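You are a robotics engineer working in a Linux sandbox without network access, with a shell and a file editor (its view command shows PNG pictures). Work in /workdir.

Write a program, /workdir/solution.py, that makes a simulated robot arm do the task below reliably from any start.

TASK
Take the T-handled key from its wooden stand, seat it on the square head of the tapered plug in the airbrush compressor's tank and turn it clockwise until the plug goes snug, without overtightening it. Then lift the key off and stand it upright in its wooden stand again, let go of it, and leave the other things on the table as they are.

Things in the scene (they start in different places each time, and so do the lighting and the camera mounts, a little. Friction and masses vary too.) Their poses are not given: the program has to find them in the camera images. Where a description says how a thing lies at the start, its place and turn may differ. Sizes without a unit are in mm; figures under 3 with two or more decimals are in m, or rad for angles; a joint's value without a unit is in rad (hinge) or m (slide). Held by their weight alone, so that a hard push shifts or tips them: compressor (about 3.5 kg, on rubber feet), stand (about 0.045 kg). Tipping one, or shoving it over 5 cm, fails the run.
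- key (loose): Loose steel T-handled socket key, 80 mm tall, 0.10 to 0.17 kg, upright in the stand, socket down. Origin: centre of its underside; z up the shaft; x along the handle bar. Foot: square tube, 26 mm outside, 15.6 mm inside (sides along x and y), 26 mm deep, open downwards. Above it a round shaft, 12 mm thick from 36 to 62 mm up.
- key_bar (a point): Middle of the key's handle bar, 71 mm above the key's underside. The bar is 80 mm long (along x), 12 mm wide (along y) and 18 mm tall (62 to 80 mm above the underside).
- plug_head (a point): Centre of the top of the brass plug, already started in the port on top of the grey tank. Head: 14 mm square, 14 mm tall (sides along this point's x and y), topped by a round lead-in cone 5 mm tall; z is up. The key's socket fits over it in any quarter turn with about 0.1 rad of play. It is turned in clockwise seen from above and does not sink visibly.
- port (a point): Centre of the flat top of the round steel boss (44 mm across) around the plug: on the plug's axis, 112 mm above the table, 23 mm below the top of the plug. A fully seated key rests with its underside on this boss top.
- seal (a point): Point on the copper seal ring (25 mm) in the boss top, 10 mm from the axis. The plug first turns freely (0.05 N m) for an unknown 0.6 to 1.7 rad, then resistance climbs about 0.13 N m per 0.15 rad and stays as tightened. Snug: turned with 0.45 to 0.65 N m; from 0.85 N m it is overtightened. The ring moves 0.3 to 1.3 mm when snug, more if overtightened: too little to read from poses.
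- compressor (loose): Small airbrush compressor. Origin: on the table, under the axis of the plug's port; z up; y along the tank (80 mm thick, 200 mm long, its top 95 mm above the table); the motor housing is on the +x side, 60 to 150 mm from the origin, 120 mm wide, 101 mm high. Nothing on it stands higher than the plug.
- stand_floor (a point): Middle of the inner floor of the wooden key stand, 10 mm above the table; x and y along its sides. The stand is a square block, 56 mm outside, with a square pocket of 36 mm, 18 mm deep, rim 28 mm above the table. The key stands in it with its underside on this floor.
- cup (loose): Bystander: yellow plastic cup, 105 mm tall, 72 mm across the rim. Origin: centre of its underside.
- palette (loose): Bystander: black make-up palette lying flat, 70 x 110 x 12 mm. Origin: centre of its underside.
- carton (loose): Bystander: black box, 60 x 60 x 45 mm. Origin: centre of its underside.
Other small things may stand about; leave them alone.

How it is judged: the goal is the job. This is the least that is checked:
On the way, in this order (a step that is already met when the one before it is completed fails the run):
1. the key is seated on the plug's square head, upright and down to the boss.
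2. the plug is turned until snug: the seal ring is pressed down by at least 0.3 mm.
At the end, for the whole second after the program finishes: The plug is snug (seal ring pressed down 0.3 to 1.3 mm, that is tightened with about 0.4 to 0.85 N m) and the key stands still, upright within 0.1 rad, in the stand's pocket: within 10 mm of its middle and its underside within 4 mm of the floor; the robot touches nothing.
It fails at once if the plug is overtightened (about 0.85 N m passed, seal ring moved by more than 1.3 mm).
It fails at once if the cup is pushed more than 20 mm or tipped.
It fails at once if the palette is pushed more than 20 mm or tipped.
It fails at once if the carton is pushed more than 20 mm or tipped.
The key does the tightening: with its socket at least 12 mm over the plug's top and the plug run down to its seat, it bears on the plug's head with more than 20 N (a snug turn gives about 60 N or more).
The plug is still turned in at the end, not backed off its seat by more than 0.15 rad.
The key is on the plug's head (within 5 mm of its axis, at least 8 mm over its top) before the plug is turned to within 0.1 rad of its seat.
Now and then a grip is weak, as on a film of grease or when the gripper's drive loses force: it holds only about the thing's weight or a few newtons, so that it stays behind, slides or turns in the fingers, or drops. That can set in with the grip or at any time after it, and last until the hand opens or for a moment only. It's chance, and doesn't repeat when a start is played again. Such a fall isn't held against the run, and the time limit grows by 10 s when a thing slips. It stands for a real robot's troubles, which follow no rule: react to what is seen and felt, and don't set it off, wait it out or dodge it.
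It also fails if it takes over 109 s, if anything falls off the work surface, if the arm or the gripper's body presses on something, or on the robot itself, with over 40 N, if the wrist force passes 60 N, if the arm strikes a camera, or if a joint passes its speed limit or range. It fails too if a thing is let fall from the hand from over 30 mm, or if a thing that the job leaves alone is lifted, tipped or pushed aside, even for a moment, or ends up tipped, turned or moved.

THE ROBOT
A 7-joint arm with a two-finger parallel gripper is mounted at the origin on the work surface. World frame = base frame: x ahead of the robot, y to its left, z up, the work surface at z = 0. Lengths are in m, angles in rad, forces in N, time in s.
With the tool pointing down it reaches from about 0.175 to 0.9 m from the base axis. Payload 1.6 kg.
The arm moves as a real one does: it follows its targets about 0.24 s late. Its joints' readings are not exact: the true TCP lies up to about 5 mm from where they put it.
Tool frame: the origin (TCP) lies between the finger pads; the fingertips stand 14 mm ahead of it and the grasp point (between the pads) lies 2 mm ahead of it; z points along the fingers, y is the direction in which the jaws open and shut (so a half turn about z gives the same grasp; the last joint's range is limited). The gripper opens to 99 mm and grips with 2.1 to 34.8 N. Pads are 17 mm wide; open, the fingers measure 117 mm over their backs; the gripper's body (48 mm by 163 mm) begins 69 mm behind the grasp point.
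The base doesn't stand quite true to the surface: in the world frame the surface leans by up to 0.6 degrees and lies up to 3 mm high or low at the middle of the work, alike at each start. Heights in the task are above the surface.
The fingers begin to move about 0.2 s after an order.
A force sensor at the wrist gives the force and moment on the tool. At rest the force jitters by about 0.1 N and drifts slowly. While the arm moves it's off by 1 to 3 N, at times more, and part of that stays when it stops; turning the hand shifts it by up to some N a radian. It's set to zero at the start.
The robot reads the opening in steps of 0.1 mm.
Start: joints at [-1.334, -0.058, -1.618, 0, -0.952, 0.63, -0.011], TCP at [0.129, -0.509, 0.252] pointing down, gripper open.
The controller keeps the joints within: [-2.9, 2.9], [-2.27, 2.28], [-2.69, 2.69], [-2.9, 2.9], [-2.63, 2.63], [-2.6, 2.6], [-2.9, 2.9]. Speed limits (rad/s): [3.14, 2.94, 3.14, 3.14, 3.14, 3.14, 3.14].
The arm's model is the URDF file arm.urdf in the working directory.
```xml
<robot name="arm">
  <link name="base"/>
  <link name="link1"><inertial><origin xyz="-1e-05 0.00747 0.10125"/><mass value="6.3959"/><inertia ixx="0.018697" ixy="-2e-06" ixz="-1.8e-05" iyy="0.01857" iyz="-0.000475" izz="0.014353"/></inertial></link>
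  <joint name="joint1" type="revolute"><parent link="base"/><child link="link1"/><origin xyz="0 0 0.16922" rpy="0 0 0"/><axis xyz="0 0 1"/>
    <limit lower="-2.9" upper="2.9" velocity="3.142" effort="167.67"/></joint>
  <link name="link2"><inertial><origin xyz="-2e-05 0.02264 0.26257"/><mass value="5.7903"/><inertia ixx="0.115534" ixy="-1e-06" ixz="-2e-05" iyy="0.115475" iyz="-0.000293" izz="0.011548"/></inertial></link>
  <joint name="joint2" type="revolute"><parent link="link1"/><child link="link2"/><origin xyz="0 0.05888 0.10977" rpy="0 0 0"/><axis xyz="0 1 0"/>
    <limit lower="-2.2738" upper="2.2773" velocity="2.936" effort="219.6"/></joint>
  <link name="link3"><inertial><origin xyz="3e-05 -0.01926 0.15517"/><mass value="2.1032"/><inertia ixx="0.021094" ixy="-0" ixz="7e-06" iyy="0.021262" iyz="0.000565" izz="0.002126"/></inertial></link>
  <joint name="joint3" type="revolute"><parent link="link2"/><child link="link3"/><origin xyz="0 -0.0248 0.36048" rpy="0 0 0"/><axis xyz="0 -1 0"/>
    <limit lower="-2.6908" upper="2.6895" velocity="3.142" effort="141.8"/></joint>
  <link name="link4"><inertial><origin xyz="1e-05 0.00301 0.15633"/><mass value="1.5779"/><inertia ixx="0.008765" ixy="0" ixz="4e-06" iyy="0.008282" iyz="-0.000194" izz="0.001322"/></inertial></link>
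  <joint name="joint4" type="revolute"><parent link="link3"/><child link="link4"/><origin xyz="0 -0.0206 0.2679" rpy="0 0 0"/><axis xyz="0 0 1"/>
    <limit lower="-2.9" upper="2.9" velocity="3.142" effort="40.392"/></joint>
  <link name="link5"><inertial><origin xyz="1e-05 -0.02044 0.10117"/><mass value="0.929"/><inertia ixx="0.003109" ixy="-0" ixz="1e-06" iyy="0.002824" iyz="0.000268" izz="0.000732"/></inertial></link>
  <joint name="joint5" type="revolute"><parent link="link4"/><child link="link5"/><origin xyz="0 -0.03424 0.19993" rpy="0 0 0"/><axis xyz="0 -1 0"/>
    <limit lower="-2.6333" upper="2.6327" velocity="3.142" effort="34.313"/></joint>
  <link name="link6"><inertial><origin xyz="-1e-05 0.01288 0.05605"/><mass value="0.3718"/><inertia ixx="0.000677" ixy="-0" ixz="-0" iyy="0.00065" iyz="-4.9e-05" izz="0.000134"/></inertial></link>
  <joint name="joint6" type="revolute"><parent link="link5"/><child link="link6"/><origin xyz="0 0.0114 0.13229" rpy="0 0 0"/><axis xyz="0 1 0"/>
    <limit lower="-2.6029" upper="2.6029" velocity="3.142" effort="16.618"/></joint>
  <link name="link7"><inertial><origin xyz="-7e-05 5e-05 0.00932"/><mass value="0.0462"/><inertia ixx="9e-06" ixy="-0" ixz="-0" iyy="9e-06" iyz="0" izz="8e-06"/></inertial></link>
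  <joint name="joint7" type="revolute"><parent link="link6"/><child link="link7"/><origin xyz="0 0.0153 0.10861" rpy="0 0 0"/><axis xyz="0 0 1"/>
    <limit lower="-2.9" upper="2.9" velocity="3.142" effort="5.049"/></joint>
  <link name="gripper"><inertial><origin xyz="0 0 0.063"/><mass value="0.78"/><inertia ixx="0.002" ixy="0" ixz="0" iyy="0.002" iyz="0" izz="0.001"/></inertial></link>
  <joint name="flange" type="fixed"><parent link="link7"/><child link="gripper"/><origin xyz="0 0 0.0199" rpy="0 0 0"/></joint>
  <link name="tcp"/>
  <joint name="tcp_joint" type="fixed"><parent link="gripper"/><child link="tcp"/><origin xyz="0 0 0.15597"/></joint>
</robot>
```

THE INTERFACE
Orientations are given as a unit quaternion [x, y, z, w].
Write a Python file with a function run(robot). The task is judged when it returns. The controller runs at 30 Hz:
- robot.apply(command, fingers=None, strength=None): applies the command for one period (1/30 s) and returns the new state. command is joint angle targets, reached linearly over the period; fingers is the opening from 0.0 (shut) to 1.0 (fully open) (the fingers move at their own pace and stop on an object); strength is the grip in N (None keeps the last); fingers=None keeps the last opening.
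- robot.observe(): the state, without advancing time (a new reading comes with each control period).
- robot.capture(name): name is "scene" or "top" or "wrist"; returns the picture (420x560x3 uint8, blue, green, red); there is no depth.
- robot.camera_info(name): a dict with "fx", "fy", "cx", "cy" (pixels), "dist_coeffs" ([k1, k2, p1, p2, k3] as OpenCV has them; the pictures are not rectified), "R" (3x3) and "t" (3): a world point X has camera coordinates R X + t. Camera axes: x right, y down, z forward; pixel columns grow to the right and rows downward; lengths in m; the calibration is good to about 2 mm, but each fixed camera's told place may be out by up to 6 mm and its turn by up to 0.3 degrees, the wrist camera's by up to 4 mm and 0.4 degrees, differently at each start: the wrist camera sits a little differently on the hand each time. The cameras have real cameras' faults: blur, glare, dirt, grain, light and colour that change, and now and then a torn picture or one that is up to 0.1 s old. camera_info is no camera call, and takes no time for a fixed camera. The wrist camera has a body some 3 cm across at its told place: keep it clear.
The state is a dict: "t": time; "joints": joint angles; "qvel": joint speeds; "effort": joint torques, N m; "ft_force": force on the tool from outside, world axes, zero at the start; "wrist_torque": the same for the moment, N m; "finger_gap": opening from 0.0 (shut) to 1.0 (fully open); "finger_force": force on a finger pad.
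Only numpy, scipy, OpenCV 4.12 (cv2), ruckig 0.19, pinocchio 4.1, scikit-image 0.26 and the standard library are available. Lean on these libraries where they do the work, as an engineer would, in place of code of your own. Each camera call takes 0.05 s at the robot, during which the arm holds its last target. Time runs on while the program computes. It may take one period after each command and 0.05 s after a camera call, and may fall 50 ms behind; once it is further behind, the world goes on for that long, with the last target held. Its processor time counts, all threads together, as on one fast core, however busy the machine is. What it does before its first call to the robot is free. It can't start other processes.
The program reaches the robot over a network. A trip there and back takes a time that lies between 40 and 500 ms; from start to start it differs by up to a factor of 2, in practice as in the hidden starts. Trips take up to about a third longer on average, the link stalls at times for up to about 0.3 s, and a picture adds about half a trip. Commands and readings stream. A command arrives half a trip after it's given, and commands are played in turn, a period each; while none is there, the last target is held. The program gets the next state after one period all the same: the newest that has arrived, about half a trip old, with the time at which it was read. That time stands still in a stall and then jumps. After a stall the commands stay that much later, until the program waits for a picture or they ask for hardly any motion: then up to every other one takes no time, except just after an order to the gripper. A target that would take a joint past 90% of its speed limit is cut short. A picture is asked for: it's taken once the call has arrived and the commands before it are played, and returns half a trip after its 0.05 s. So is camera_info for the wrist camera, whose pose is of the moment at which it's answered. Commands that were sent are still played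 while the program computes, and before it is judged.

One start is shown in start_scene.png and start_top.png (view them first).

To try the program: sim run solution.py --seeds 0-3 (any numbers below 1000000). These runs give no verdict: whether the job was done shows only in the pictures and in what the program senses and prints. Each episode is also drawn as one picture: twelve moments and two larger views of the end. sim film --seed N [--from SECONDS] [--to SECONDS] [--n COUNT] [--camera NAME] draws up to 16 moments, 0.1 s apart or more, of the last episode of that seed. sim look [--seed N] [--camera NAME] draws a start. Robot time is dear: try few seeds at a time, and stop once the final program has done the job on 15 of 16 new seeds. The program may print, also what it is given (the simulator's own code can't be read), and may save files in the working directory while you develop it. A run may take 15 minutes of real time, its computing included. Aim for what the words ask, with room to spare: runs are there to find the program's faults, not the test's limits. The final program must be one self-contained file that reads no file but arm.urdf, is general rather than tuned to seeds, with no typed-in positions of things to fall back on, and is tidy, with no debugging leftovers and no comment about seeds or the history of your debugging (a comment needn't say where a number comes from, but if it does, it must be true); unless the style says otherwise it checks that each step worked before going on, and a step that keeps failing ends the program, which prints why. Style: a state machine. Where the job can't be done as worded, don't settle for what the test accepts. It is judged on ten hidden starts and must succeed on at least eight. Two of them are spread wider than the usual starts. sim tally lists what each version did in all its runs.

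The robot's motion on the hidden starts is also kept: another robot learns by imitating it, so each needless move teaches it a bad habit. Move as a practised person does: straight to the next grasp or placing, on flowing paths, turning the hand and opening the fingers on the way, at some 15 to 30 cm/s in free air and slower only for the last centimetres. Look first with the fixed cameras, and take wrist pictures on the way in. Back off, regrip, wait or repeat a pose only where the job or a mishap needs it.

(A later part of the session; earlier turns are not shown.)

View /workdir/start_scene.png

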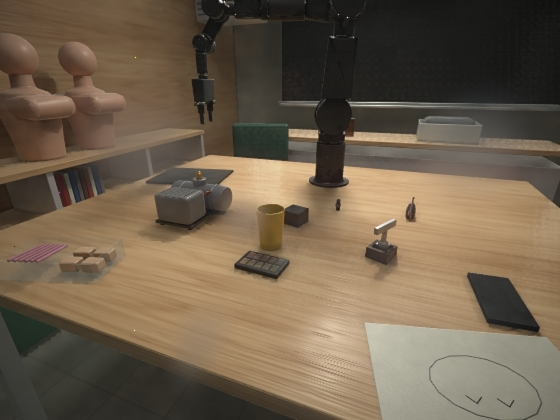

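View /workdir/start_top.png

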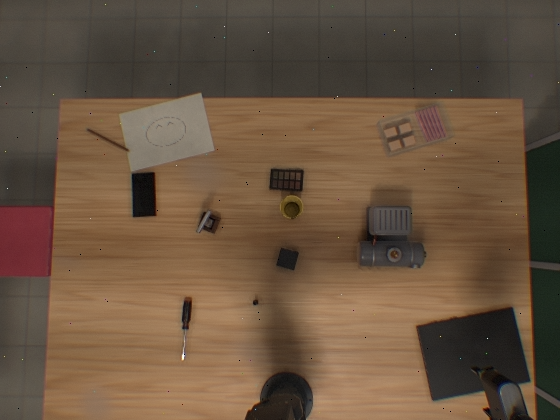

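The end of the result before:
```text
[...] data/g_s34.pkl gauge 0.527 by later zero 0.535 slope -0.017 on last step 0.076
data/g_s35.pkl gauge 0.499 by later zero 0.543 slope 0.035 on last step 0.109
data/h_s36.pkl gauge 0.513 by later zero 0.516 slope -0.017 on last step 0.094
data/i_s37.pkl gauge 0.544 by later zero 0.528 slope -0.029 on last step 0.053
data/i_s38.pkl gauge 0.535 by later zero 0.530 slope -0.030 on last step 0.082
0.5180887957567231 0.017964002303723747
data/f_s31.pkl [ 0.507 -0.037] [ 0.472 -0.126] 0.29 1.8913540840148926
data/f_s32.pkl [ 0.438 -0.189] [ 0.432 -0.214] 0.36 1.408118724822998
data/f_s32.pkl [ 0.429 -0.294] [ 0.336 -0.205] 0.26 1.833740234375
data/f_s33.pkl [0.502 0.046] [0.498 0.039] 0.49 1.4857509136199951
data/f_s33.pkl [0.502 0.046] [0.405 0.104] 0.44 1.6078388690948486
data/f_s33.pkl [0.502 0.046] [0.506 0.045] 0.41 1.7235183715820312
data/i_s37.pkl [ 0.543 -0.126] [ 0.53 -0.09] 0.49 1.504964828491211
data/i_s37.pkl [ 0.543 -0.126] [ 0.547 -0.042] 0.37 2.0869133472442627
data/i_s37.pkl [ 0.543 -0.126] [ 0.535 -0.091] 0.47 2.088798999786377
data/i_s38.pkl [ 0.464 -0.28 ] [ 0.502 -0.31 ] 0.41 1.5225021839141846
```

```bash
cd /workdir && wc -l solution.py && sed -n 1,520p solution.py
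```

```bash
cd /workdir && sed -n 520,1100p solution.py
```

```text
1142 solution.py
"""Tighten the compressor's plug with the T-handled key and put the key back in its stand.

The top camera gives rough places, the wrist camera exact ones on the way in, and the wrist's
force sensor guides the seating and the turn.  Hand poses are arrays (x, y, z, yaw, tilt): yaw is
the direction of the held key's bar, tilt a turn about the jaws' axis, away from pointing down.
"""
from collections import Counter, deque, namedtuple

import cv2
import numpy as np
import pinocchio as pin
from numpy.lib.stride_tricks import sliding_window_view
from ruckig import InputParameter, Ruckig, Trajectory
from scipy.optimize import minimize
from scipy.spatial.transform import Rotation

MM = 0.001
DT = 1 / 30
QUARTER = np.pi / 2
UP = np.array([0.0, 0.0, 1.0])
DOWN = np.diag([-1.0, 1.0, -1.0, 1.0])   # from the hand's frame, whose z is up, to the tool's

# The things.  Boxes are (half x, half y, bottom, top), drawn in a little where edges are rounded.
BAR = np.array([39.4, 5.5, 62.6, 79.4]) * MM
SHAFT = np.array([5.5, 5.5, 26, 62]) * MM
FOOT = np.array([13, 13, 0, 26]) * MM
BLOCK = np.array([27.7, 27.7, -10, 17.7]) * MM   # the stand, from its inner floor
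HEAD = np.array([7, 7, 4, 18]) * MM              # the plug's square, from the boss top
BAR_WIDTH, BAR_LENGTH = 12 * MM, 80 * MM
FLOOR_Z, BOSS_Z, PLUG_HEIGHT = 10 * MM, 112 * MM, 23 * MM
WORK_X, WORK_Y = (0.15, 0.85), (-0.55, 0.55)     # the part of the table that is searched
SEEN = 0.2                                       # least support of its edges for a thing to count as seen

# The hand.
FULL_GAP, OPEN_GAP, PAD_WIDTH = 99 * MM, 42 * MM, 17 * MM
GRIP = 34.8
HOLD = 68 * MM          # height of the TCP above the held key's underside
LEVER = 0.22            # from the force sensor to the held key's socket
TRAVEL, NEAR, CREEP = 0.28, 0.10, 0.004          # speeds, m/s
EMPTY_Z = 0.175         # the empty fingers clear everything on the table with the TCP at this height
OVERREACH = 8 * MM      # how far below the expected height a touch is still sought
BASE_RADIUS = 0.14      # the hand keeps this far from the arm's first axis
WRIST_LIMIT = 2.8

# The turn.
FREE_TORQUE, SNUG_TORQUE, MOST_TORQUE = 0.05, 0.46, 0.6
CLIMB = 0.13 / 0.15     # N m per rad, once the plug has reached its seat
FOLLOW_THROUGH = 0.12   # turned on after the torque has become snug
PLAY = 0.25             # of the socket on the head, from one side to the other
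WIND_UP = 0.42          # rad per N m by which the hand runs ahead of the loaded key
SHORTEST_TURN = 0.6     # to the seat
LONGEST_TURN = 2.65     # of the hand, until snug


class Failure(Exception):
    """A step that cannot be done; ends the program."""


class KeyLost(Exception):
    """The fingers have closed on nothing."""


# ---------------------------------------------------------------------------------- geometry

def frame(position, yaw=0.0, tilt=0.0):
    T = np.eye(4)
    T[:3, :3] = Rotation.from_euler("ZY", [yaw, tilt]).as_matrix()
    T[:3, 3] = position
    return T


def hand_frame(pose):
    return frame(pose[:3], *pose[3:])


def yaw_of(T):
    return np.arctan2(-T[0, 1], T[1, 1])


def tilt_of(T):
    return np.arctan2(-T[2, 0], T[2, 2])


def local(T, point):
    return (point - T[:3, 3]) @ T[:3, :3]


def nearest(angle, period, to):
    """The angle equal to `angle` modulo `period` that lies nearest to `to`."""
    return angle + period * np.round((to - angle) / period)


def span(half, step):
    n = round(half / step)
    return np.arange(-n, n + 1) * step


def grid(*axes):
    return np.stack(np.meshgrid(*axes, indexing="ij"), -1).reshape(-1, len(axes))


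def pieces(points, length):
    """A polyline cut into short straight pieces, shape (n, 2, 3)."""
    points, out = np.asarray(points, float), []
    for a, b in zip(points, points[1:]):
        p = np.linspace(a, b, max(1, round(np.linalg.norm(b - a) / length)) + 1)
        out.append(np.stack([p[:-1], p[1:]], 1))
    return np.concatenate(out)


def corners(hx, hy, z):
    return np.array([(hx, hy, z), (-hx, hy, z), (-hx, -hy, z), (hx, -hy, z)])


def rectangle(hx, hy, z, length):
    return pieces(corners(hx, hy, z)[[0, 1, 2, 3, 0]], length)


def circle(radius, z, count):
    a = np.linspace(0, 2 * np.pi, count + 1)
    radius *= 1 + (np.pi / count) ** 2 / 3
    return pieces(np.c_[radius * np.cos(a), radius * np.sin(a), np.full(count + 1, z)], 1.0)


def box_edges(box, length):
    hx, hy, bottom, top = box
    posts = [pieces(ends, length) for ends in zip(corners(hx, hy, bottom), corners(hx, hy, top))]
    return np.concatenate([rectangle(hx, hy, bottom, length), rectangle(hx, hy, top, length), *posts])


def in_sight(edges, boxes, eye):
    """The edge pieces that the eye sees past the boxes."""
    p = edges.mean(1)
    ray, seen = eye - p + 1e-9, np.ones(len(p), bool)
    for hx, hy, bottom, top in boxes:
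        a, b = ([-hx, -hy, bottom] - p + 1e-5) / ray, ([hx, hy, top] - p - 1e-5) / ray
        enter, leave = np.minimum(a, b).max(1), np.maximum(a, b).min(1)
        seen &= (enter > leave) | (leave < 0)
    return edges[seen]


def stress_ends(edges, times):
    """Repeats the few pieces that run along y, which alone fix the place along x."""
    across = abs(edges[:, 0, 1] - edges[:, 1, 1]) > 2 * MM
    return np.concatenate([edges] + [edges[across]] * times)


def key_edges(eye, hiding=()):
    edges = np.concatenate([box_edges(BAR, 10 * MM), box_edges(FOOT, 9 * MM)])
    return stress_ends(in_sight(edges, [BAR, SHAFT, FOOT, *hiding], eye), 1)


def held_key_edges():
    """What the wrist camera sees of the key between the fingers, from the key's underside."""
    bar = [[(38.5, -3.8, 79.7), (38.5, 3.8, 79.7)], [(39.8, -3.8, 63.5), (39.8, 3.8, 63.5)],
           [(37, 5.9, 78.3), (-2, 5.9, 78.3)], [(37, -5.9, 63.7), (22, -5.9, 63.7)], [(39, 5.3, 77), (39, 5.3, 64.5)]]
    foot = [[(13, 2, 0), (13, -13, 0), (-10, -13, 0)], [(13, -2, 26), (13, -13, 26), (-13, -13, 26), (-13, -9, 26)]]
    return stress_ends(np.concatenate([pieces(np.array(line) * MM, 7 * MM) for line in bar + foot]), 1)


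def stand_edges(eye, hiding=()):
    edges = np.concatenate([box_edges(BLOCK, 11 * MM), rectangle(18.3 * MM, 18.3 * MM, BLOCK[3], 12 * MM)])
    return in_sight(edges, [BLOCK, *hiding], eye)


def finger_edges(gap):
    """The fingers' outline as the wrist camera sees it, in the tool frame."""
    back = [[(-7.6, 3.3, 12), (-7.6, 6.2, 12), (-7.7, 8.2, -23.3)],
            [(-11.9, 4.5, -30), (-11.9, 8.5, -30), (-11.6, 9.8, -52)]]
    pad = {-1: [(-6.8, 3, 10.4), (-6.8, 0.2, 10.4), (-7.1, 0.2, -31), (7.1, 0.2, -31), (7.1, 3, -31)],
           1: [(6.8, 0.2, 10.4), (7.1, 0.2, -31), (7.1, 3, -31)]}
    lines = [(np.array(line) * MM + [0, gap / 2, 0]) * [1, side, 1]
             for side in (-1, 1) for line in back + [pad[side]]]
    return stress_ends(np.concatenate([pieces(line, 12 * MM) for line in lines]), 1)


def placed(edges, base, offsets):
    """The edges moved by each of the offsets (x, y, z, yaw, tilt) in the frame `base`."""
    R = base[:3, :3] @ Rotation.from_euler("ZY", offsets[:, 3:]).as_matrix()
    t = offsets[:, :3] @ base[:3, :3].T + base[:3, 3]
    return (edges.reshape(-1, 3) @ R.transpose(0, 2, 1) + t[:, None]).reshape(len(offsets), -1, 2, 3)


WELL_HELD = frame(-HOLD * UP)   # the key's frame in the hand's after a good grasp

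# A key lying flat rests on its foot and its bar, so its shaft slopes.  This is its frame, seen from
# the point of the table under the bar, with x from foot to bar.
SLOPE = 0.134
LYING = frame(6.9 * MM * UP, 0, QUARTER + SLOPE) @ frame(-71 * MM * UP, QUARTER)


# ------------------------------------------------------------------------------------ vision

class View:
    """A picture with its camera; `pose` is the camera's frame in the frame that points are given in."""

    def __init__(self, image, info, pose):
        ring = np.ones((3, 3), np.uint8)
        ring[1, 1] = 0
        self.image = np.clip(image, cv2.erode(image, ring), cv2.dilate(image, ring))   # no hot pixels
        self.focal, self.centre = np.array([info["fx"], info["fy"]]), np.array([info["cx"], info["cy"]])
        self.radial = np.asarray(info["dist_coeffs"])[[0, 1, 4]]
        self.pose = pose
        opponent = np.float32([[1 / 3, 1 / 3, 1 / 3], [-0.8, 0, 0.8], [-0.6, 1.2, -0.6]])
        self.tones = cv2.transform(np.sqrt(self.image + np.float32(4)), opponent)   # light, warm, green
        self.blurred = {}

    @property
    def eye(self):
        return self.pose[:3, 3]

    def project(self, points):
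        p = local(self.pose, points.reshape(-1, 3)).reshape(points.shape)
        xy = p[..., :2] / np.maximum(p[..., 2:], MM)
        r2 = np.minimum(xy[..., :1] ** 2 + xy[..., 1:] ** 2, 1.5)
        k1, k2, k3 = self.radial
        return (xy * (1 + r2 * (k1 + r2 * (k2 + r2 * k3))) * self.focal + self.centre).astype(np.float32)

    @staticmethod
    def sample(image, pixels):
        return cv2.remap(image, pixels, None, cv2.INTER_LINEAR, borderMode=cv2.BORDER_REPLICATE)

    def plan(self, image, xs, ys, z):
        """The image redrawn on the level plane at height z, with a row per x and a column per y."""
        return self.sample(image, self.project(grid(xs, ys, [z]).reshape(len(xs), len(ys), 3)))

    def against_table(self):
        """Log colour relative to the surrounding table, which cancels light and white balance."""
        small = cv2.resize(self.image, None, fx=0.25, fy=0.25, interpolation=cv2.INTER_AREA)
        table = cv2.resize(cv2.medianBlur(small, 31), self.image.shape[1::-1])
        return np.log((self.image + np.float32(10)) / (table + np.float32(10)))

    def greyness(self):
        """Above zero where a thing is less yellow than the wood that fills most of the picture."""
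        grey = np.log((self.image[..., 0] + np.float32(10)) / (self.image[..., 2] + np.float32(10)))
        return grey - np.median(grey)

    def support(self, edges, blur):
        """How clearly (0 to 1) the picture shows each set of edges, shape (sets, pieces, 2, 3)."""
        if blur not in self.blurred:
            self.blurred[blur] = cv2.GaussianBlur(self.tones, (0, 0), 0.7 * blur)
        image, uv = self.blurred[blur], self.project(edges)
        start, along = uv[..., 0, :], uv[..., 1, :] - uv[..., 0, :]
        normal = along[..., ::-1] * np.float32([blur, -blur]) / (np.hypot(along[..., :1], along[..., 1:]) + 1e-3)
        jump = sum(self.sample(image, start + t * along + normal) - self.sample(image, start + t * along - normal)
                   for t in (1 / 6, 1 / 2, 5 / 6))
        size = np.sqrt(np.einsum("...i,...i", jump, jump)) / 3
        return (size / (size + 1)).mean(-1)

    def fit(self, edges, base, offsets, steps, spread, blur=1.5, tries=3):
        """The frame near `base` in which the edges best match the picture, and their support there.

        The best few of the given offsets are polished along the axes that have a step.  `spread`
        is the offset expected along each axis; larger ones need better support.
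        """
        steps, free = np.asarray(steps, float), np.nonzero(steps)[0]

        def score(trials, blur):
            return self.support(placed(edges, base, trials), blur) - 0.005 * ((trials / spread) ** 2).sum(1)

        def polish(start):
            def at(u):
                return start + np.eye(5)[free].T @ u * steps
            simplex = np.eye(len(free) + 1, len(free), -1)
            result = minimize(lambda u: -score(at(u)[None], 1.0)[0], simplex[0], method="Nelder-Mead",
                              options=dict(initial_simplex=simplex, xatol=0.05, fatol=1e-3, maxfev=150))
            return at(result.x), -result.fun

        rough, results = np.concatenate([score(offsets[i:i + 1000], blur) for i in range(0, len(offsets), 1000)]), []
        for _ in range(tries):
            start = offsets[np.argmax(rough)]
            rough[(abs(offsets - start) <= 2.6 * steps + 1e-9).all(1)] = -1
            results.append(polish(start))
        best, quality = best_of(results)
        return base @ frame(best[:3], *best[3:]), quality

    def cover(self, points, pixels):
        """How much of each pixel the convex hull of the points covers."""
        hull = cv2.convexHull(self.project(points))[:, 0]
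        side = np.roll(hull, -1, 0) - hull
        inward = np.c_[-side[:, 1], side[:, 0]] / (np.linalg.norm(side, axis=1, keepdims=True) + 1e-9)
        depth = (pixels @ inward.T - (hull * inward).sum(1)).min(1)
        return 0.5 + 0.5 * np.tanh(depth)


def camera_pose(info):
    T = np.eye(4)
    T[:3, :3], T[:3, 3] = info["R"], info["t"]
    return np.linalg.inv(T)


def best_of(results):
    """The (thing, score) pair with the highest score."""
    return max(results, key=lambda result: result[1])


def patch(xy, yaw, centre, half, soft):
    """A soft-edged rectangle on the points xy, in a frame turned by yaw."""
    c, s = np.cos(yaw), np.sin(yaw)
    u, v = c * xy[:, 0] + s * xy[:, 1] - centre[0], c * xy[:, 1] - s * xy[:, 0] - centre[1]
    inside = np.clip((half[0] - abs(u)) / soft + 0.5, 0, 1) * np.clip((half[1] - abs(v)) / soft + 0.5, 0, 1)
    return inside.astype(np.float32)


def spot_grey(view, parts, z, step, reach, yaw_count):
    """The frame and score of the best match for a grey footprint of rectangles (centre, half sizes)."""
    xs, ys = (np.arange(low - reach * step, high + reach * step, step) for low, high in (WORK_X, WORK_Y))
    plan = view.plan(cv2.GaussianBlur(view.greyness(), (0, 0), 0.8), xs, ys, z)
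    xy, found = grid(*[span(reach * step, step)] * 2), []
    for yaw in np.linspace(-np.pi, np.pi, yaw_count, endpoint=False):
        shape = np.max([patch(xy, yaw, *part, step) for part in parts], 0).reshape(2 * reach + 1, -1)
        _, score, _, (j, i) = cv2.minMaxLoc(cv2.matchTemplate(plan, shape, cv2.TM_CCOEFF_NORMED))
        found.append((frame([xs[i + reach], ys[j + reach], 0], yaw), score))
    return best_of(found)


def spot_compressor(top):
    tank, motor = ((0, 0), (0.04, 0.1)), ((0.1, 0), (0.05, 0.06))
    return spot_grey(top, [tank, motor], 0.075, 6 * MM, 30, 60)


def spot_lying_key(view):
    """The frame on the table under the bar of a key that lies flat, with x from its foot to its bar."""
    bar, shaft, foot = ((0.025, 0), (0.009, 0.04)), ((0, 0), (0.02, 0.006)), ((-0.03, 0), (0.016, 0.013))
    middle, score = spot_grey(view, [bar, shaft, foot], 0.012, 3 * MM, 18, 48)
    return middle @ frame([0.025, 0, 0]), score


def spot_key(top):
    """The key's frame and a score, from the top picture: a pale bar across a dark square."""
    step, reach, slack, rim_z, bar_z = 4 * MM, 13, 10, 0.028, 0.086
    colour = np.minimum(top.against_table(), 0.5)
    xs, ys = np.arange(*WORK_X, step), np.arange(*WORK_Y, step)
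    dark = top.plan(np.minimum(abs(colour[..., 1:]).mean(-1), 0.6), xs, ys, rim_z)
    blobs = cv2.GaussianBlur(dark, (0, 0), 0.018 / step) - cv2.GaussianBlur(dark, (0, 0), 0.032 / step)
    peaks = np.argwhere(blobs == cv2.dilate(blobs, np.ones((9, 9))))
    peaks = peaks[np.argsort(-blobs[tuple(peaks.T)])[:32]]

    def correlation(windows, shapes):
        a, b = (m - m.mean(1, keepdims=True) for m in (windows, shapes))
        return a @ b.T / (np.outer(np.linalg.norm(a, axis=1), np.linalg.norm(b, axis=1)) + 1e-6)

    yaws = np.arange(-QUARTER, QUARTER, np.pi / 30)[:, None]
    xy, shifts = grid(*[span(reach * step, step)] * 2), grid(*[span(slack * step, step)] * 2)
    around, soft = span((reach + slack) * step, step), 1.2 * step
    stand = 0.4 * patch(xy, yaws, (0, 0), (0.012, 0.012), soft) - patch(xy, yaws, (0, 0), (0.028, 0.028), soft)

    def match(place):
        plan = top.plan(colour, place[0] + around, place[1] + around, rim_z)
        blue, red = (sliding_window_view(plan[..., c], (2 * reach + 1,) * 2).reshape(len(shifts), -1) for c in (0, 2))
        raised = xy - (place - top.eye[:2]) * (bar_z - rim_z) / (top.eye[2] - bar_z)
        bar = patch(raised, yaws, (0, 0), (0.041, 0.007), soft)
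        left, middle, right = (patch(raised, yaws, (0, side), (0.028, 0.003), soft) for side in (-0.011, 0, 0.011))
        left, middle, right = (blue @ m.T / m.sum(1) for m in (left, middle, right))
        dull, shiny = (correlation(red, stand * (1 - bar) + (shine - 0.6) * bar)
                       + correlation(blue, stand * (1 - bar) + shine * bar) for shine in (0.3, 1.2))
        score = np.maximum(dull, shiny) / 2
        score += np.clip(middle - np.maximum(left, right), -0.1, 0.25)
        i, j = np.unravel_index(np.argmax(score), score.shape)
        return frame([*(place + shifts[i]), FLOOR_Z], yaws[j, 0]), score[i, j]

    return best_of(map(match, np.c_[xs[peaks[:, 0]], ys[peaks[:, 1]]]))


def fit_fingers(view, gap):
    """The frame in which the fingers show in a wrist view given in the tool frame."""
    offsets = grid(span(6 * MM, MM), span(6 * MM, MM), [0], [0], [0])
    return view.fit(finger_edges(gap), np.eye(4), offsets, [0.7 * MM, 0.7 * MM, MM, 0.004, 0],
                    [1, 1, 3 * MM, 0.007, 1], tries=2)


def fit_stand(view, guess, reach, hiding):
    edges, step = stand_edges(local(guess, view.eye), hiding), max(2 * MM, reach / 16)
    wide = grid(span(reach, step), span(reach, step), [0], span(15 * reach, 0.075), [0])
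    rough, _ = view.fit(edges, guess, wide, [MM, MM, 0, 0.03, 0], np.ones(5), blur=2.5, tries=2)
    close = grid(span(5 * MM, MM), span(3 * MM, MM), span(9 * MM, 3 * MM), span(0.03, 0.03), [0])
    return view.fit(edges, rough, close, [0.7 * MM, 0.7 * MM, 1.5 * MM, 0.02, 0], [1, 1, 8 * MM, 1, 1], blur=1.0)


def fit_upright_key(view, guess, reach, hiding=()):
    offsets = grid(span(reach, reach / 10), span(reach, reach / 10), [0], span(0.33, 0.03), [0])
    return view.fit(key_edges(local(guess, view.eye), hiding), guess, offsets, [0.7 * MM, 0.7 * MM, 0, 0.015, 0],
                    [1, 1, 1, 10, 1])


def fit_landed_key(view, guess):
    """A key that has landed upright somewhere near the guess, turned any way."""
    offsets = grid(span(0.09, 3 * MM), span(0.09, 3 * MM), [0], span(QUARTER, 0.12), [0])
    rough, _ = view.fit(key_edges(local(guess, view.eye)), guess, offsets, [2 * MM, 2 * MM, 0, 0.05, 0],
                        [1, 1, 1, 10, 1], blur=2.5, tries=8)
    return fit_upright_key(view, rough, 8 * MM)


def fit_lying_key(view, guess, propped):
    """The frame of a key that lies on its bar; it is tilted if the foot is propped on something."""
    edges = key_edges(local(guess @ LYING, view.eye)) @ LYING[:3, :3].T + LYING[:3, 3]
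    offsets = grid(span(18 * MM, 2 * MM), span(18 * MM, 2 * MM), [0], span(0.2, 0.05),
                   np.arange(0, 0.8, 0.15) if propped else [0])
    return view.fit(edges, guess, offsets, [MM, MM, 0, 0.02, 0.04 * propped], [1, 1, 1, 10, 0.6], blur=2.5, tries=5)


def fit_held_key(view, hand):
    """The key's frame in the hand's: between the pads it can only slide and swing."""
    offsets = grid(span(6 * MM, MM), [0], np.arange(-18, 11, 2) * MM, [0], span(0.3, 0.02))
    grip, quality = view.fit(held_key_edges() - [0.6 * MM, 0, HOLD], hand, offsets, [0.7 * MM, 0.3 * MM, MM, 0, 0.01],
                             [MM, 0.7 * MM, 8 * MM, 1, 0.1])
    return np.linalg.inv(hand) @ grip @ frame(-HOLD * UP), quality


def fit_port(view, guess):
    """The middle of the boss top: a warm disc within a grey ring, then the circles' edges."""
    around, reach = span(50 * MM, MM), 23
    warmth = view.plan(np.ascontiguousarray(view.tones[..., 1]), guess[0] + around, guess[1] + around, guess[2] + 5 * MM)
    radius = np.hypot(*np.mgrid[-reach:reach + 1, -reach:reach + 1])
    disc, ring = radius < 12, (radius > 15) & (radius < 22)
    match = cv2.matchTemplate(warmth, np.float32(disc / disc.sum() - ring / ring.sum()), cv2.TM_CCOEFF_NORMED)
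    j, i = cv2.minMaxLoc(match)[3]
    base = frame(guess + [around[i + reach], around[j + reach], 0])
    edges = np.concatenate([circle(21.25 * MM, 0, 28), circle(12.4 * MM, 0, 16), circle(3.5 * MM, PLUG_HEIGHT, 8)])
    offsets = grid(span(5 * MM, 0.7 * MM), span(5 * MM, 0.7 * MM), [0], [0], [0])
    port, quality = view.fit(in_sight(edges, [HEAD], local(base, view.eye)), base, offsets,
                             [0.5 * MM, 0.5 * MM, MM, 0, 0], [1, 1, 2 * MM, 1, 1], tries=2)
    return port[:3, 3], quality


def fit_head(view, port):
    """The yaw of the plug's square and how distinct it is (0 to 1).

    For each yaw the plug's faces are drawn and given the colours that best explain the picture;
    the yaw that leaves the least unexplained wins.
    """
    middle = view.project(port + 12 * MM * UP)
    radius = 13.5 * MM * view.focal[0] / np.linalg.norm(view.eye - port) + 2
    pixels = np.round(middle) + grid(span(radius, 1), span(radius, 1))
    pixels = pixels[np.linalg.norm(pixels - middle, axis=1) < radius]
    colours = view.sample(view.tones, np.float32(pixels)[None])[0] * [0.6, 1, 2]

    def solid(*rings):
        return view.cover(np.concatenate([circle(r * MM, z * MM, 16)[:, 0] for r, z in rings]) + port, pixels)

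    seal, collar, tip, cone = solid((12.5, 0)), solid((7.5, 0), (7.5, 4)), solid((3.5, 23)), solid((7, 18), (3.5, 23))
    out = pixels - view.project(port + 20 * MM * UP)
    u, v = (out / (np.linalg.norm(out, axis=1, keepdims=True) + 1)).T
    crown = [tip] + [cone * (1 - tip) * shade for shade in (1, u, v, u * v, u * u)]
    ground = [collar] + [part * shade for part in (seal, 1 - seal) for shade in (1, *((pixels - middle) / radius).T)]

    def misfit(yaw):
        low, high = (corners(*HEAD[:2], z) @ frame(port, yaw)[:3, :3].T + port for z in HEAD[2:])
        body, lid = (np.maximum(view.cover(points, pixels), cone) for points in (np.r_[low, high], high))
        k = np.argmin(np.linalg.norm(high - view.eye, axis=1))
        left, right = (view.cover(np.r_[low[[k, n]], high[[k, n]]], pixels) for n in (k - 1, k - 3))
        share = left / (left + right + 1e-6)
        A = np.stack(crown + [lid - cone, (body - lid) * share, (body - lid) * (1 - share)]
                     + [(1 - body) * part for part in ground], 1)
        paint = np.linalg.solve(A.T @ A + 1e-3 * np.eye(A.shape[1]), A.T @ colours)
        return ((colours - A @ paint) ** 2).mean()

    yaws = np.arange(0, QUARTER, QUARTER / 48)
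    misfits = np.array([misfit(yaw) for yaw in yaws])
    return yaws[np.argmin(misfits)], 1 - misfits.min() / misfits.mean()


# --------------------------------------------------------------------------------------- arm

def progress(length, speed):
    """The share of a leg done after each period, from rest to rest with limited jerk."""
    limits, trajectory = InputParameter(1), Trajectory(1)
    limits.current_position, limits.target_position = [0.0], [length]
    limits.max_velocity, limits.max_acceleration, limits.max_jerk = [speed], [0.7], [3.5]
    Ruckig(1).calculate(limits, trajectory)
    times = np.linspace(0, trajectory.duration, int(trajectory.duration / DT) + 2)[1:]
    return np.array([trajectory.at_time(t)[0][0] for t in times]) / length


def flowing_path(start, legs):
    """Poses along straight legs (pose, speed, blend); the next leg sets in `blend` before one's end."""
    at, begin, parts = start, 0, []
    for pose, speed, blend in legs:
        change = np.asarray(pose) - at
        length = max(np.linalg.norm(change[:3]), 0.18 * np.linalg.norm(change[3:]), 1e-5)
        done = progress(length, speed)
        parts.append((begin, done, change))
        at, begin = at + change, begin + np.searchsorted(done, 1 - blend / length - 1e-9) + 1
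    ticks = np.arange(max(begin + len(done) for begin, done, _ in parts))
    return start + sum(np.interp(ticks - begin, np.arange(len(done)), done, left=0)[:, None] * change
                       for begin, done, change in parts)


def route(start, goal, height, lift_blend=0.05, drop_blend=0.04):
    """Legs to the goal that cross the table with the TCP no lower than `height`."""
    if np.linalg.norm((goal - start)[:2]) < 0.02 and np.linalg.norm((goal - start)[3:]) < 0.4:
        return [(goal, TRAVEL, 0)]
    up, over = (np.r_[pose[:2], max(pose[2], height), pose[3:]] for pose in (start, goal))
    return [(up, TRAVEL, lift_blend), (over, TRAVEL, drop_blend), (goal, 0.2, 0)]


def above(pose, height):
    return pose + [0, 0, height, 0, 0]


def easy_yaw(place):
    """The hand's yaw over a place with the last joint in the middle of its range."""
    return np.arctan2(place[1], place[0])


def hand_for(held, underside, yaw):
    """The hand pose that stands a key, whose frame in the hand is `held`, upright on a point."""
    tilt = -tilt_of(held)
    return np.r_[underside - frame(underside, yaw, tilt)[:3, :3] @ held[:3, 3], yaw, tilt]


class Arm:
    """Streams hand poses to the robot and keeps its latest readings."""

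    def __init__(self, robot):
        self.robot = robot
        self.model = pin.buildModelFromUrdf("arm.urdf")
        self.data, self.tcp = self.model.createData(), self.model.getFrameId("tcp")
        self.state = robot.observe()
        self.joints = np.array(self.state["joints"])
```

```text
        self.joints = np.array(self.state["joints"])
        self.pose = np.r_[self.hand[:3, 3], yaw_of(self.hand), 0.0]   # the last pose asked for
        self.wrenches, self.bias = deque(maxlen=8), np.zeros(6)
        self.opening = FULL_GAP
        self.held_width = 0.0       # of what the fingers ought to be holding
        self.last_held = self.pose
        self.was_weak = False       # at any time during this hold

    def forward(self, joints):
        pin.framesForwardKinematics(self.model, self.data, np.asarray(joints))
        return self.data.oMf[self.tcp].homogeneous

    def inverse(self, pose, joints):
        """Joints for a pose near that of `joints`, sparing the forearm's roll."""
        goal, weights = hand_frame(pose) @ DOWN, np.array([1, 1, 1, 0.05, 1, 1, 1])
        for _ in range(3):
            T = self.forward(joints)
            error = np.r_[goal[:3, 3] - T[:3, 3], pin.log3(goal[:3, :3] @ T[:3, :3].T)]
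            J = pin.computeFrameJacobian(self.model, self.data, joints, self.tcp, pin.LOCAL_WORLD_ALIGNED)
            joints = joints + weights * (J.T @ np.linalg.solve(J * weights @ J.T + 1e-6 * np.eye(6), error))
        return joints

    def can_follow(self, legs):
        """Whether the legs keep the joints within their range and speed and the wrist off the table."""
        joints, stride = self.joints, 3
        for pose in flowing_path(self.pose, legs)[::stride]:
            before, joints = joints, self.inverse(pose, joints)
            if (np.any(abs(joints) > self.model.upperPositionLimit - 0.06)
                    or np.any(abs(joints - before) > 0.75 * self.model.velocityLimit * stride * DT)
                    or np.linalg.norm(self.forward(joints)[:3, 3] - pose[:3]) > MM
                    or min(self.data.oMi[joint].translation[2] for joint in (5, 6)) < 0.08):
                return False
        return True

    @property
    def tool(self):
        return self.forward(self.state["joints"])

    @property
    def hand(self):
        return self.tool @ DOWN

    @property
    def measured(self):
        T = self.hand
        return np.r_[T[:3, 3], nearest(yaw_of(T), 2 * np.pi, self.pose[3]), tilt_of(T)]

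    @property
    def gap(self):
        return self.state["finger_gap"] * FULL_GAP

    @property
    def lost(self):
        return self.gap < self.held_width - 6 * MM

    @property
    def weak(self):
        """The pads press too little on what they hold, or it has prised them apart."""
        return self.held_width > 0 and (self.state["finger_force"] < 0.8 * GRIP or self.gap > self.held_width + 2 * MM)

    @property
    def wrench(self):
        return np.mean(list(self.wrenches)[-3:], 0) - self.bias

    @property
    def bearing(self):
        """Something pushes the hand up.  A weak grip slides before much of a push is felt."""
        return self.wrench[2] > (1.8 if self.weak else 4.0)

    def tare(self):
        self.bias = np.mean(self.wrenches, 0)

    def give_way(self):
        """One period's yielding to the level force on the key's foot.

        That force is taken from the moments, which drift far less than the forces.
        """
        wrench = self.wrench
        return np.clip(0.6 * MM * np.array([-wrench[4], wrench[3]]) / LEVER, -4 * MM, 4 * MM) * DT

    def send(self, pose):
        self.pose = np.array(pose)
        self.joints = self.inverse(self.pose, self.joints)
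        self.state = self.robot.apply(self.joints, self.opening / FULL_GAP, GRIP)
        self.wrenches.append(np.r_[self.state["ft_force"], self.state["wrist_torque"]])
        if not self.lost:
            self.last_held = self.measured
        self.was_weak |= self.weak

    def step(self, pose):
        self.send(pose)
        if self.lost:
            raise KeyLost

    def move(self, legs, until=lambda: False):
        """Follows the legs; brakes and returns False if `until` comes true on the way."""
        path = flowing_path(self.pose, legs)
        for i, pose in enumerate(path):
            self.send(pose)
            if self.lost or until():
                for at in i + np.cumsum(np.linspace(1, 0, 8)[1:]):
                    self.send([np.interp(at, np.arange(len(path)), axis) for axis in path.T])
                self.step(self.pose)
                return False
        return True

    def touch_down(self, level):
        """Sinks until something bears the hand, expected at the height `level`, and rests there.

        Returns how far above that level the hand has stopped.
        """
        pose = self.pose.copy()
        self.tare()
        while not self.bearing and self.measured[2] > level - OVERREACH:
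            pose[2] -= np.interp(pose[2] - level, [1.5 * MM, 4 * MM], [CREEP, 0.016]) * DT
            self.step(pose)
        pose[2] = self.measured[2]
        self.step(pose)
        return pose[2] - level

    def wait(self, until, longest):
        """Holds the pose until the condition is met; False if it is not met in time."""
        for _ in range(round(longest / DT)):
            if until():
                return True
            self.step(self.pose)
        return until()

    def arrive(self, within):
        self.wait(lambda: np.linalg.norm((self.measured - self.pose) * [1, 1, 1, 0.15, 0.15]) < within, 1.5)

    def grip(self, width):
        """Closes gently on a thing of the given width; False if something else is between the fingers."""
        for self.opening in np.arange(self.opening, width, -0.1 * DT):
            self.step(self.pose)
        self.tare()
        self.opening = 0.0
        self.wait(lambda: self.state["finger_force"] > 0.9 * GRIP, 1.5)
        self.held_width, self.was_weak = (width if abs(self.gap - width) < 2 * MM else 0.0), False
        return self.held_width > 0

    def let_go(self, opening):
        free = self.gap + 5 * MM
        self.held_width, self.opening = 0.0, opening
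        if not self.wait(lambda: self.gap > min(free, opening - MM), 2.5):
            raise Failure("the fingers do not open")


class TorqueGauge:
    """The torque on the plug.

    The sensor's zero wanders as the hand turns.  It is learnt while the plug runs freely against
    its known friction, and carried on from there in a straight line.
    """

    def __init__(self, zero, surely_free):
        self.line, self.free = np.array([0.0, zero]), []
        self.surely_free = surely_free      # the angle up to which the plug cannot have reached its seat

    def read(self, angle, moment):
        torque = moment - np.polyval(self.line, angle)
        if angle > PLAY + 0.03 and (angle < self.surely_free or abs(torque - FREE_TORQUE) < 0.04):
            self.free.append((angle, moment - FREE_TORQUE))
            settled = np.array([sample for sample in self.free if 0.07 < angle - sample[0] < 0.7])
            if len(settled) > 2:
                middle = settled.mean(0)
                angles, zeros = (settled - middle).T
                slope = np.mean(angles * zeros) / (np.mean(angles * angles) + 0.08 ** 2)
                self.line = np.array([slope, middle[1] - slope * middle[0]])
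        return torque


class Clutter:
    """How high the table is covered, from a top picture: for the tilted hand to keep clear of things."""

    STEP = 5 * MM
    # Fingers wide open, body, camera and wrist, as corners of boxes in the hand's frame.
    HAND = np.array([[(-10, 49, -12), (10, 60, 67)], [(-10, -60, -12), (10, -49, 67)], [(-24, -82, 67), (24, 82, 160)],
                     [(24, 5, 118), (100, 41, 154)], [(-50, -50, 160), (50, 50, 330)]]) * MM

    def __init__(self, top, compressor, correction):
        self.xs, self.ys = np.arange(-0.1, 1.1, self.STEP), np.arange(-0.9, 0.9, self.STEP)
        colour = top.plan(cv2.GaussianBlur(top.against_table(), (0, 0), 1.0), self.xs - correction[0],
                          self.ys - correction[1], 0.045)
        tint = colour[..., 0] - colour[..., 2]
        xy = grid(self.xs, self.ys) - (compressor[:3, 3] + correction)[:2]
        machine = patch(xy, yaw_of(compressor), (0.055, 0), (0.105, 0.12), MM).reshape(tint.shape) > 0
        plain = 0.4 * np.percentile(tint[machine], 75)
        covered = (abs(tint) > plain) | (colour.mean(-1) < -0.9)
        tall = machine | (cv2.medianBlur(tint, 5) < -plain)   # the cup is the one yellow thing
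        self.heights = cv2.dilate(covered * np.where(tall, 0.11, 0.05), np.ones((3, 3)))
        self.hand = np.concatenate([grid(*np.linspace(low, high, 9).T) for low, high in self.HAND])
        self.margins = np.where(self.hand[:, 2] < 0.06, -5 * MM, 10 * MM)   # only the fingers go down to the table
        self.table_z = correction[2]

    def height(self, points):
        cells = np.round((points[:, :2] - [self.xs[0], self.ys[0]]) / self.STEP).astype(int)
        return self.heights[tuple(np.clip(cells, 0, np.array(self.heights.shape) - 1).T)]

    def fits(self, pose):
        points = self.hand @ hand_frame(pose)[:3, :3].T + pose[:3]
        room = points[:, 2] - self.table_z - self.height(points)
        return np.all(room > self.margins) and np.hypot(*points[:, :2].T).min() > BASE_RADIUS

    def free_spots(self, near):
        """Roomy places within easy reach, the nearest first."""
        spots = [frame([0, 0, 0], bearing)[:3, 0] * reach for bearing, reach in grid(span(0.8, 0.1), [0.52, 0.58, 0.64])]
        room = grid(span(0.06, 0.01), span(0.06, 0.01), [0])
        spots = [spot for spot in spots if not self.height(spot + room).any()]
        return sorted(spots, key=lambda spot: np.linalg.norm((spot - near)[:2]))


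Rescue = namedtuple("Rescue", "width inward pick onward down")


def rescue_options(lying, clutter):
    """Ways to take a key that lies flat, best first: (width gripped, hand pose, poses to set it down).

    Gripped by the bar's ends, the key is stood up by tipping the hand.  If its bar is boxed in,
    it is taken by the foot and laid down where there is room.
    """
    def hand_on(key, along, side, lean):
        place = (frame(key[:3, 3], yaw_of(key)) @ [along, 0, 17 * MM, 1])[:3]
        return np.r_[place, nearest(yaw_of(key) + (side < 0) * np.pi, 2 * np.pi, easy_yaw(place)), side * lean]

    # The arm leans its hand most easily to the side or away from its base.
    spots = [frame(spot + lying[2, 3] * UP, easy_yaw(spot) + turn)
             for spot in clutter.free_spots(lying[:3, 3]) for turn in (1.2, -1.2, 0.7, -0.7)]
    for lean, side in grid([0.8, 0.55, 0.35, 0.2], [1, -1]):
        pick = hand_on(lying, 3 * MM, side, lean)
        if clutter.fits(pick):
            held = np.linalg.inv(hand_frame(pick)) @ lying @ LYING @ frame([0, 0, 0], -side * QUARTER)
            downs = [hand_for(held, spot[:3, 3], hand_on(spot, 0, -side, 0)[3]) for spot in spots]
            yield BAR_LENGTH, pick, list(filter(clutter.fits, downs))
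    roomy = [spot for spot in spots if clutter.fits(hand_on(spot, 3 * MM, 1, 0.55))]
    for lean, side in grid([0, -0.4], [1, -1]):
        pick = hand_on(lying, -57 * MM, side, lean)
        if clutter.fits(pick):
            yield 2 * FOOT[0], pick, list(filter(clutter.fits, (hand_on(spot, -57 * MM, side, lean) for spot in roomy)))


# --------------------------------------------------------------------------------------- job

class Job:
    """The state machine: each state is a method that returns the next state, or None at the end.

    Without mishap: survey, approach_key, sight_key, grasp, close, carry_to_plug, sight_plug, seat,
    tighten, carry_to_stand, sight_stand, place, withdraw, check.
    """

    MOST_VISITS, MOST_REPEATS = 8, 3    # of one state in all, and in a row

    def __init__(self, robot):
        self.robot, self.arm = robot, Arm(robot)
        self.wrist_info = robot.camera_info("wrist")
        self.mount = np.linalg.inv(self.arm.tool) @ camera_pose(self.wrist_info)
        self.calibrated = False
        self.visits, self.repeats = Counter(), 0
        self.clearly = SEEN         # the support that the key's edges must have, in this light
        self.first_view = self.compressor = None
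        self.correction = None      # from places told by the top camera to places seen from the wrist
        self.stand = self.port = self.head_yaw = None
        self.key = None             # the key's frame where it last stood...
        self.support = "stand"      # ...on this: "stand", "plug" or "table"
        self.held = WELL_HELD       # the key's frame in the hand's
        self.turned, self.snug = 0.0, False
        self.wind_up = 0.0          # by how much the hand must turn back to unload the key
        self.clutter = self.lying = self.rescue = None

    def run(self):
        state = self.survey
        while state:
            self.visits[state] += 1
            if self.visits[state] > self.MOST_VISITS or self.repeats > self.MOST_REPEATS:
                raise Failure(f"the step '{state.__name__}' keeps failing")
            self.say(state.__name__)
            try:
                following = state()
            except KeyLost:
                following = self.key_lost
            state, self.repeats = following, self.repeats + 1 if following == state else 0

    def say(self, text):
        print(f"{self.robot.observe()['t']:5.1f} s  {text}")

    def look(self):
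        """A wrist view in the world frame, once the hand has nearly come to rest."""
        self.arm.arrive(5 * MM)
        image = self.robot.capture("wrist")
        self.arm.state = self.robot.observe()
        if self.arm.lost:
            raise KeyLost
        return View(image, self.wrist_info, self.arm.tool @ self.mount)

    def look_from_top(self):
        info = self.robot.camera_info("top")
        return View(self.robot.capture("top"), info, camera_pose(info))

    def check_held_key(self, view):
        """Notes a slip of the key in the fingers; a small one is believed only if the grip felt weak."""
        held, quality = fit_held_key(view, self.arm.hand)
        slip = np.r_[(held - self.held)[[0, 2], 3], tilt_of(held) - tilt_of(self.held)]
        if quality > SEEN and np.any(abs(slip) > np.array([4 * MM, 8 * MM, 0.08]) / (2 if self.arm.was_weak else 1)):
            self.say("  the key has moved in the fingers")
            self.held = held

    # Fetching the key.

    def survey(self):
        """Finds the compressor and the stand with the top camera; a doubtful key gets more pictures."""
        self.first_view = self.look_from_top()
        (self.compressor, likeness), (self.stand, score) = spot_compressor(self.first_view), spot_key(self.first_view)
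        if likeness < 0.55 or score < (0.82 if self.repeats < 2 else 0.65):
            return self.survey
        self.key = self.stand
        return self.approach_key

    def approach_key(self):
        arm, place = self.arm, self.key[:3, 3]
        room = 0.9 if self.support == "plug" and not self.snug else 0.0   # for the last joint to turn on
        yaw = nearest(yaw_of(self.key), np.pi, easy_yaw(place) + room)
        arm.opening = OPEN_GAP
        arm.move(route(arm.pose, hand_for(WELL_HELD, place + 0.055 * UP, yaw), EMPTY_Z, drop_blend=0.1))
        return self.sight_key

    def sight_key(self):
        view = self.look()
        if not self.calibrated:
            view.pose = self.mount
            fingers, quality = fit_fingers(view, self.arm.gap)
            if quality < SEEN:
                return self.sight_key
            self.mount, self.calibrated = np.linalg.inv(fingers) @ self.mount, True
            view.pose = self.arm.tool @ self.mount
        if self.support == "stand":
            stand, stand_quality = fit_stand(view, self.stand, 26 * MM, [BAR])
            key, quality = fit_upright_key(view, stand, 8 * MM, [BLOCK])
            quality *= stand_quality > SEEN
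        else:
            stand, (key, quality) = self.stand, fit_upright_key(view, self.key, 18 * MM)
        if quality < self.clearly:
            return self.sight_key if not self.repeats else self.survey if self.correction is None else self.search
        if self.correction is None:
            self.correction, self.clearly = (stand - self.stand)[:3, 3], 0.7 * quality
            self.port = self.compressor[:3, 3] + BOSS_Z * UP + self.correction
        self.stand, self.key = stand, key
        return self.grasp

    def grasp(self):
        arm = self.arm
        pose = hand_for(WELL_HELD, self.key[:3, 3], nearest(yaw_of(self.key), np.pi, arm.pose[3]))
        arm.tare()
        if not arm.move([(above(pose, 0.028), NEAR, 0.02), (pose, 0.06, 0)], until=lambda: arm.wrench[2] > 7):
            return self.approach_key
        arm.arrive(6 * MM)
        return self.close

    def close(self):
        self.held, self.wind_up = WELL_HELD, 0.0
        if not self.arm.grip(BAR_WIDTH):
            self.arm.let_go(OPEN_GAP)
            return self.approach_key
        if self.arm.weak:
            return self.regrip
        if self.snug:
            return self.carry_to_stand
        return self.tighten if self.support == "plug" else self.carry_to_plug

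    def regrip(self):
        """Takes a fresh hold of the key where it stands."""
        arm = self.arm
        arm.let_go(2 * BAR_WIDTH)
        arm.move([(hand_for(WELL_HELD, self.key[:3, 3], arm.pose[3]), NEAR, 0)])
        arm.arrive(2 * MM)
        return self.close

    # At the plug.

    def carry_to_plug(self):
        """Stops short of the plug, where the key does not hide it, with the last joint wound back."""
        arm, start = self.arm, self.arm.pose
        yaw = max(start[3], easy_yaw(self.port) - WRIST_LIMIT + LONGEST_TURN + QUARTER / 2)
        beside = (frame(self.port, yaw) @ [-0.02, 0.012, PLUG_HEIGHT + 0.028, 1])[:3]
        goal = hand_for(self.held, beside, yaw)

        def weak_over_stand():
            return arm.weak and self.support == "stand" and np.linalg.norm((arm.pose - start)[:2]) < 5 * MM

        if not arm.move(route(start, goal, goal[2]), until=weak_over_stand):
            self.say("  the grip is weak")
            return self.carry_to_stand
        return self.sight_plug

    def sight_plug(self):
        view = self.look()
        self.check_held_key(view)
        port, quality = fit_port(view, self.port)
        yaw, distinctness = fit_head(view, port)
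        if quality < SEEN:
            return self.sight_plug
        self.port, self.head_yaw = port, yaw
        key, outline = self.arm.hand @ self.held, circle(10 * MM, HEAD[3], 12) + port
        if len(in_sight(local(key, outline), [BAR, SHAFT, FOOT], local(key, view.eye))) < len(outline) - 2:
            return self.carry_to_plug
        return self.seat if distinctness > 0.08 or self.repeats > 1 else self.sight_plug

    def seat(self):
        """Lowers the socket over the head, giving way sideways and twisting a little if it catches."""
        arm = self.arm
        yaw = nearest(self.head_yaw, QUARTER, arm.pose[3])
        seated = hand_for(self.held, self.port, yaw)
        arm.move([(above(seated, PLUG_HEIGHT + 0.015), 0.2, 0.02), (above(seated, PLUG_HEIGHT + 0.003), 0.03, 0)])
        arm.tare()
        pose, caught = arm.pose.copy(), 0.0
        while True:
            height = arm.measured[2] - seated[2]
            if height < -OVERREACH or arm.bearing and height < 11 * MM:
                break
            if caught > 4:
                self.say("  the socket does not go on")
                return self.back_off
            pose[:2] += arm.give_way()
            if arm.bearing:
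                caught += DT
                pose[2] = arm.measured[2] - 1.2 * MM
                pose[3] = yaw + 0.25 * np.sin(2 * max(caught - 0.85, 0))
            else:
                pose[2] -= (CREEP if pose[2] - seated[2] < 3 * MM else 0.018 if height < 16 * MM else 0.009) * DT
            arm.step(pose)
        firm = arm.bearing and not arm.weak and self.held is WELL_HELD
        pose[2] = arm.measured[2]
        arm.step(pose)
        self.key, self.support = frame(self.port, pose[3]), "plug"
        return self.tighten if firm else self.regrip

    def back_off(self):
        arm = self.arm
        arm.move([(above(arm.pose, 0.03), NEAR, 0)])
        return self.carry_to_plug

    def tighten(self):
        """Turns clockwise, never asking for more than would just make the plug snug."""
        arm = self.arm
        axis = (hand_frame(arm.pose) @ self.held)[:3, 3]
        gauge = TorqueGauge(arm.bias[5], SHORTEST_TURN - self.turned)
        start, speed, end, broken_off = arm.pose[3], 0.0, None, False
        for _ in range(round(15 / DT)):
            turned, asked = start - arm.measured[3], start - arm.pose[3]
            torque = gauge.read(turned, arm.wrench[5] + arm.bias[5])
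            self.key, self.wind_up = frame(axis, arm.measured[3]), WIND_UP * torque + PLAY / 3
            if torque < SNUG_TORQUE:
                end = None
            elif end is None:
                end = turned + FOLLOW_THROUGH
            if end is not None and (turned > end - 0.015 or torque > MOST_TORQUE):
                self.say(f"  snug at {torque:.2f} N m after {turned:.2f} rad")
                self.snug = True
                return self.unwind if arm.weak else self.carry_to_stand
            broken_off |= arm.weak or arm.joints[6] > WRIST_LIMIT + 0.05
            if broken_off and turned > asked - 0.02:
                self.turned += turned
                return self.unwind
            target = asked if broken_off else end or turned + FOLLOW_THROUGH + (SNUG_TORQUE - torque) / CLIMB
            speed = min(np.clip(4 * (target - asked), 0, 0.7), speed + 2 * DT)
            axis[:2] += arm.give_way()
            axis[2] += np.clip(0.1 * MM * (arm.wrench[2] - 1), -MM, MM) * DT
            arm.step(hand_for(self.held, axis, arm.pose[3] - speed * DT))
        raise Failure("the plug does not go snug")

    def unwind(self):
        """Unloads the key after a broken-off turn; takes it half a turn further back if the joint ran out."""
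        arm = self.arm
        out_of_range = arm.joints[6] > WRIST_LIMIT - 0.3 and not self.snug
        prised = max(arm.gap - BAR_WIDTH, 0) / PAD_WIDTH
        self.key = self.key @ frame([0, 0, 0], prised + self.wind_up)
        arm.move([(hand_for(self.held, self.key[:3, 3], nearest(yaw_of(self.key), np.pi, arm.pose[3])), NEAR, 0)])
        arm.arrive(3 * MM)
        if not out_of_range:
            return self.regrip
        arm.let_go(OPEN_GAP)
        arm.move([(above(arm.pose, 0.055), 0.2, 0)])
        return self.approach_key

    # Putting the key back.

    def carry_to_stand(self):
        arm, place = self.arm, self.stand[:3, 3]
        unloaded = arm.pose + [0, 0, 0, self.wind_up, 0]
        yaw = nearest(yaw_of(self.stand), np.pi, np.clip(unloaded[3], easy_yaw(place) - 1, easy_yaw(place) + 1))
        legs = route(unloaded, hand_for(self.held, place + 0.06 * UP, yaw), self.port[2] + PLUG_HEIGHT + 0.028 + HOLD)
        if self.support == "plug":
            legs = [(unloaded, NEAR, 0.004), (legs[0][0], NEAR, 0.018)] + legs[1:]
        arm.move(legs)
        return self.sight_stand

    def sight_stand(self):
        view = self.look()
        self.check_held_key(view)
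        reach = 50 * MM if self.repeats or self.visits[self.search] else 12 * MM
        stand, quality = fit_stand(view, self.stand, reach, [box + [0, 0, 0.06, 0.06] for box in (FOOT, BAR)])
        if quality < SEEN:
            return self.sight_stand
        self.stand[:2] = stand[:2]
        return self.place

    def place(self):
        arm = self.arm
        down = hand_for(self.held, self.stand[:3, 3], nearest(yaw_of(self.stand), QUARTER, arm.pose[3]))
        arm.move([(above(down, 0.035), NEAR, 0.015), (above(down, BLOCK[3] + 0.006), 0.05, 0)])
        self.key, self.support, self.wind_up = self.stand, "stand", 0.0
        if arm.touch_down(down[2]) > 11 * MM:
            self.say("  the key has met the rim")
            return self.carry_to_stand
        return self.withdraw if self.snug else self.regrip

    def withdraw(self):
        self.arm.let_go(OPEN_GAP)
        self.arm.move([(above(self.arm.pose, 0.06), 0.2, 0)])
        return self.check

    def check(self):
        key, quality = fit_upright_key(self.look(), self.stand, 8 * MM, [BLOCK])
        if quality < self.clearly:
            return self.search if self.repeats > 1 else self.check
        self.say(f"  done: the key stands {np.linalg.norm((key - self.stand)[:2, 3]) / MM:.1f} mm from the middle of its stand")
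        return None

    # Getting a lost key back.

    def key_lost(self):
        """A key lost over the plug or the stand has most likely stayed there."""
        arm = self.arm
        arm.held_width, arm.opening = 0.0, OPEN_GAP
        self.wind_up, where = 0.0, arm.last_held
        if np.linalg.norm(where[:2] - self.port[:2]) < 8 * MM:
            self.key, self.support = frame(self.port, where[3]), "plug"
        elif np.linalg.norm(where[:2] - self.stand[:2, 3]) < 20 * MM:
            self.stand = frame(self.stand[:3, 3], nearest(yaw_of(self.stand), QUARTER, where[3]))
            self.key, self.support = self.stand, "stand"
        else:
            self.key = frame(where[:3], where[3])
            return self.search
        return self.approach_key

    def search(self):
        """Looks for the key on the table from high above where it was lost, and then from either side."""
        arm = self.arm
        self.clutter = self.clutter or Clutter(self.first_view, self.compressor, self.correction)
        x, y = (frame([0, 0, 0], (0, 0.4, -0.4)[self.repeats]) @ self.key[:, 3])[:2]
        arm.opening = FULL_GAP
        arm.move(route(arm.pose, np.array([x, y, 0.28, easy_yaw([x, y]), 0]), 0.22))
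        wrist, top = self.look(), self.look_from_top()
        top.pose = frame(self.correction) @ top.pose
        on_table = frame(self.clutter.table_z * UP)
        lying, score = best_of([spot_lying_key(wrist), spot_lying_key(top)])
        if score > 0.72:
            self.lying = on_table @ lying
            return self.approach_lying_key
        standing, quality = fit_landed_key(wrist, on_table @ frame([*self.key[:2, 3], 0]))
        if quality > self.clearly:
            self.key, self.support = standing, "table"
            if np.linalg.norm((standing - self.stand)[:2, 3]) < 0.03:
                self.key = self.stand = frame(FLOOR_Z * UP) @ self.key
                self.support = "stand"
            return self.approach_key
        if self.repeats == 2:
            raise Failure("the key is lost, and is not to be seen on the open table")
        return self.search

    def approach_lying_key(self):
        arm, easy = self.arm, easy_yaw(self.lying[:, 3])
        yaw = np.clip(nearest(yaw_of(self.lying), 2 * np.pi, easy), easy - 2.6, easy + 2.6)
        arm.opening = FULL_GAP
        arm.move(route(arm.pose, np.r_[self.lying[:2, 3], EMPTY_Z, yaw, 0], EMPTY_Z))
        propped = self.clutter.height((self.lying @ [-0.057, 0, 0, 1])[None])[0] > 0
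        self.lying, quality = fit_lying_key(self.look(), self.lying, propped)
        return self.plan_rescue if quality > self.clearly else self.search

    def plan_rescue(self):
        arm = self.arm
        for width, pick, downs in rescue_options(self.lying, self.clutter):
```

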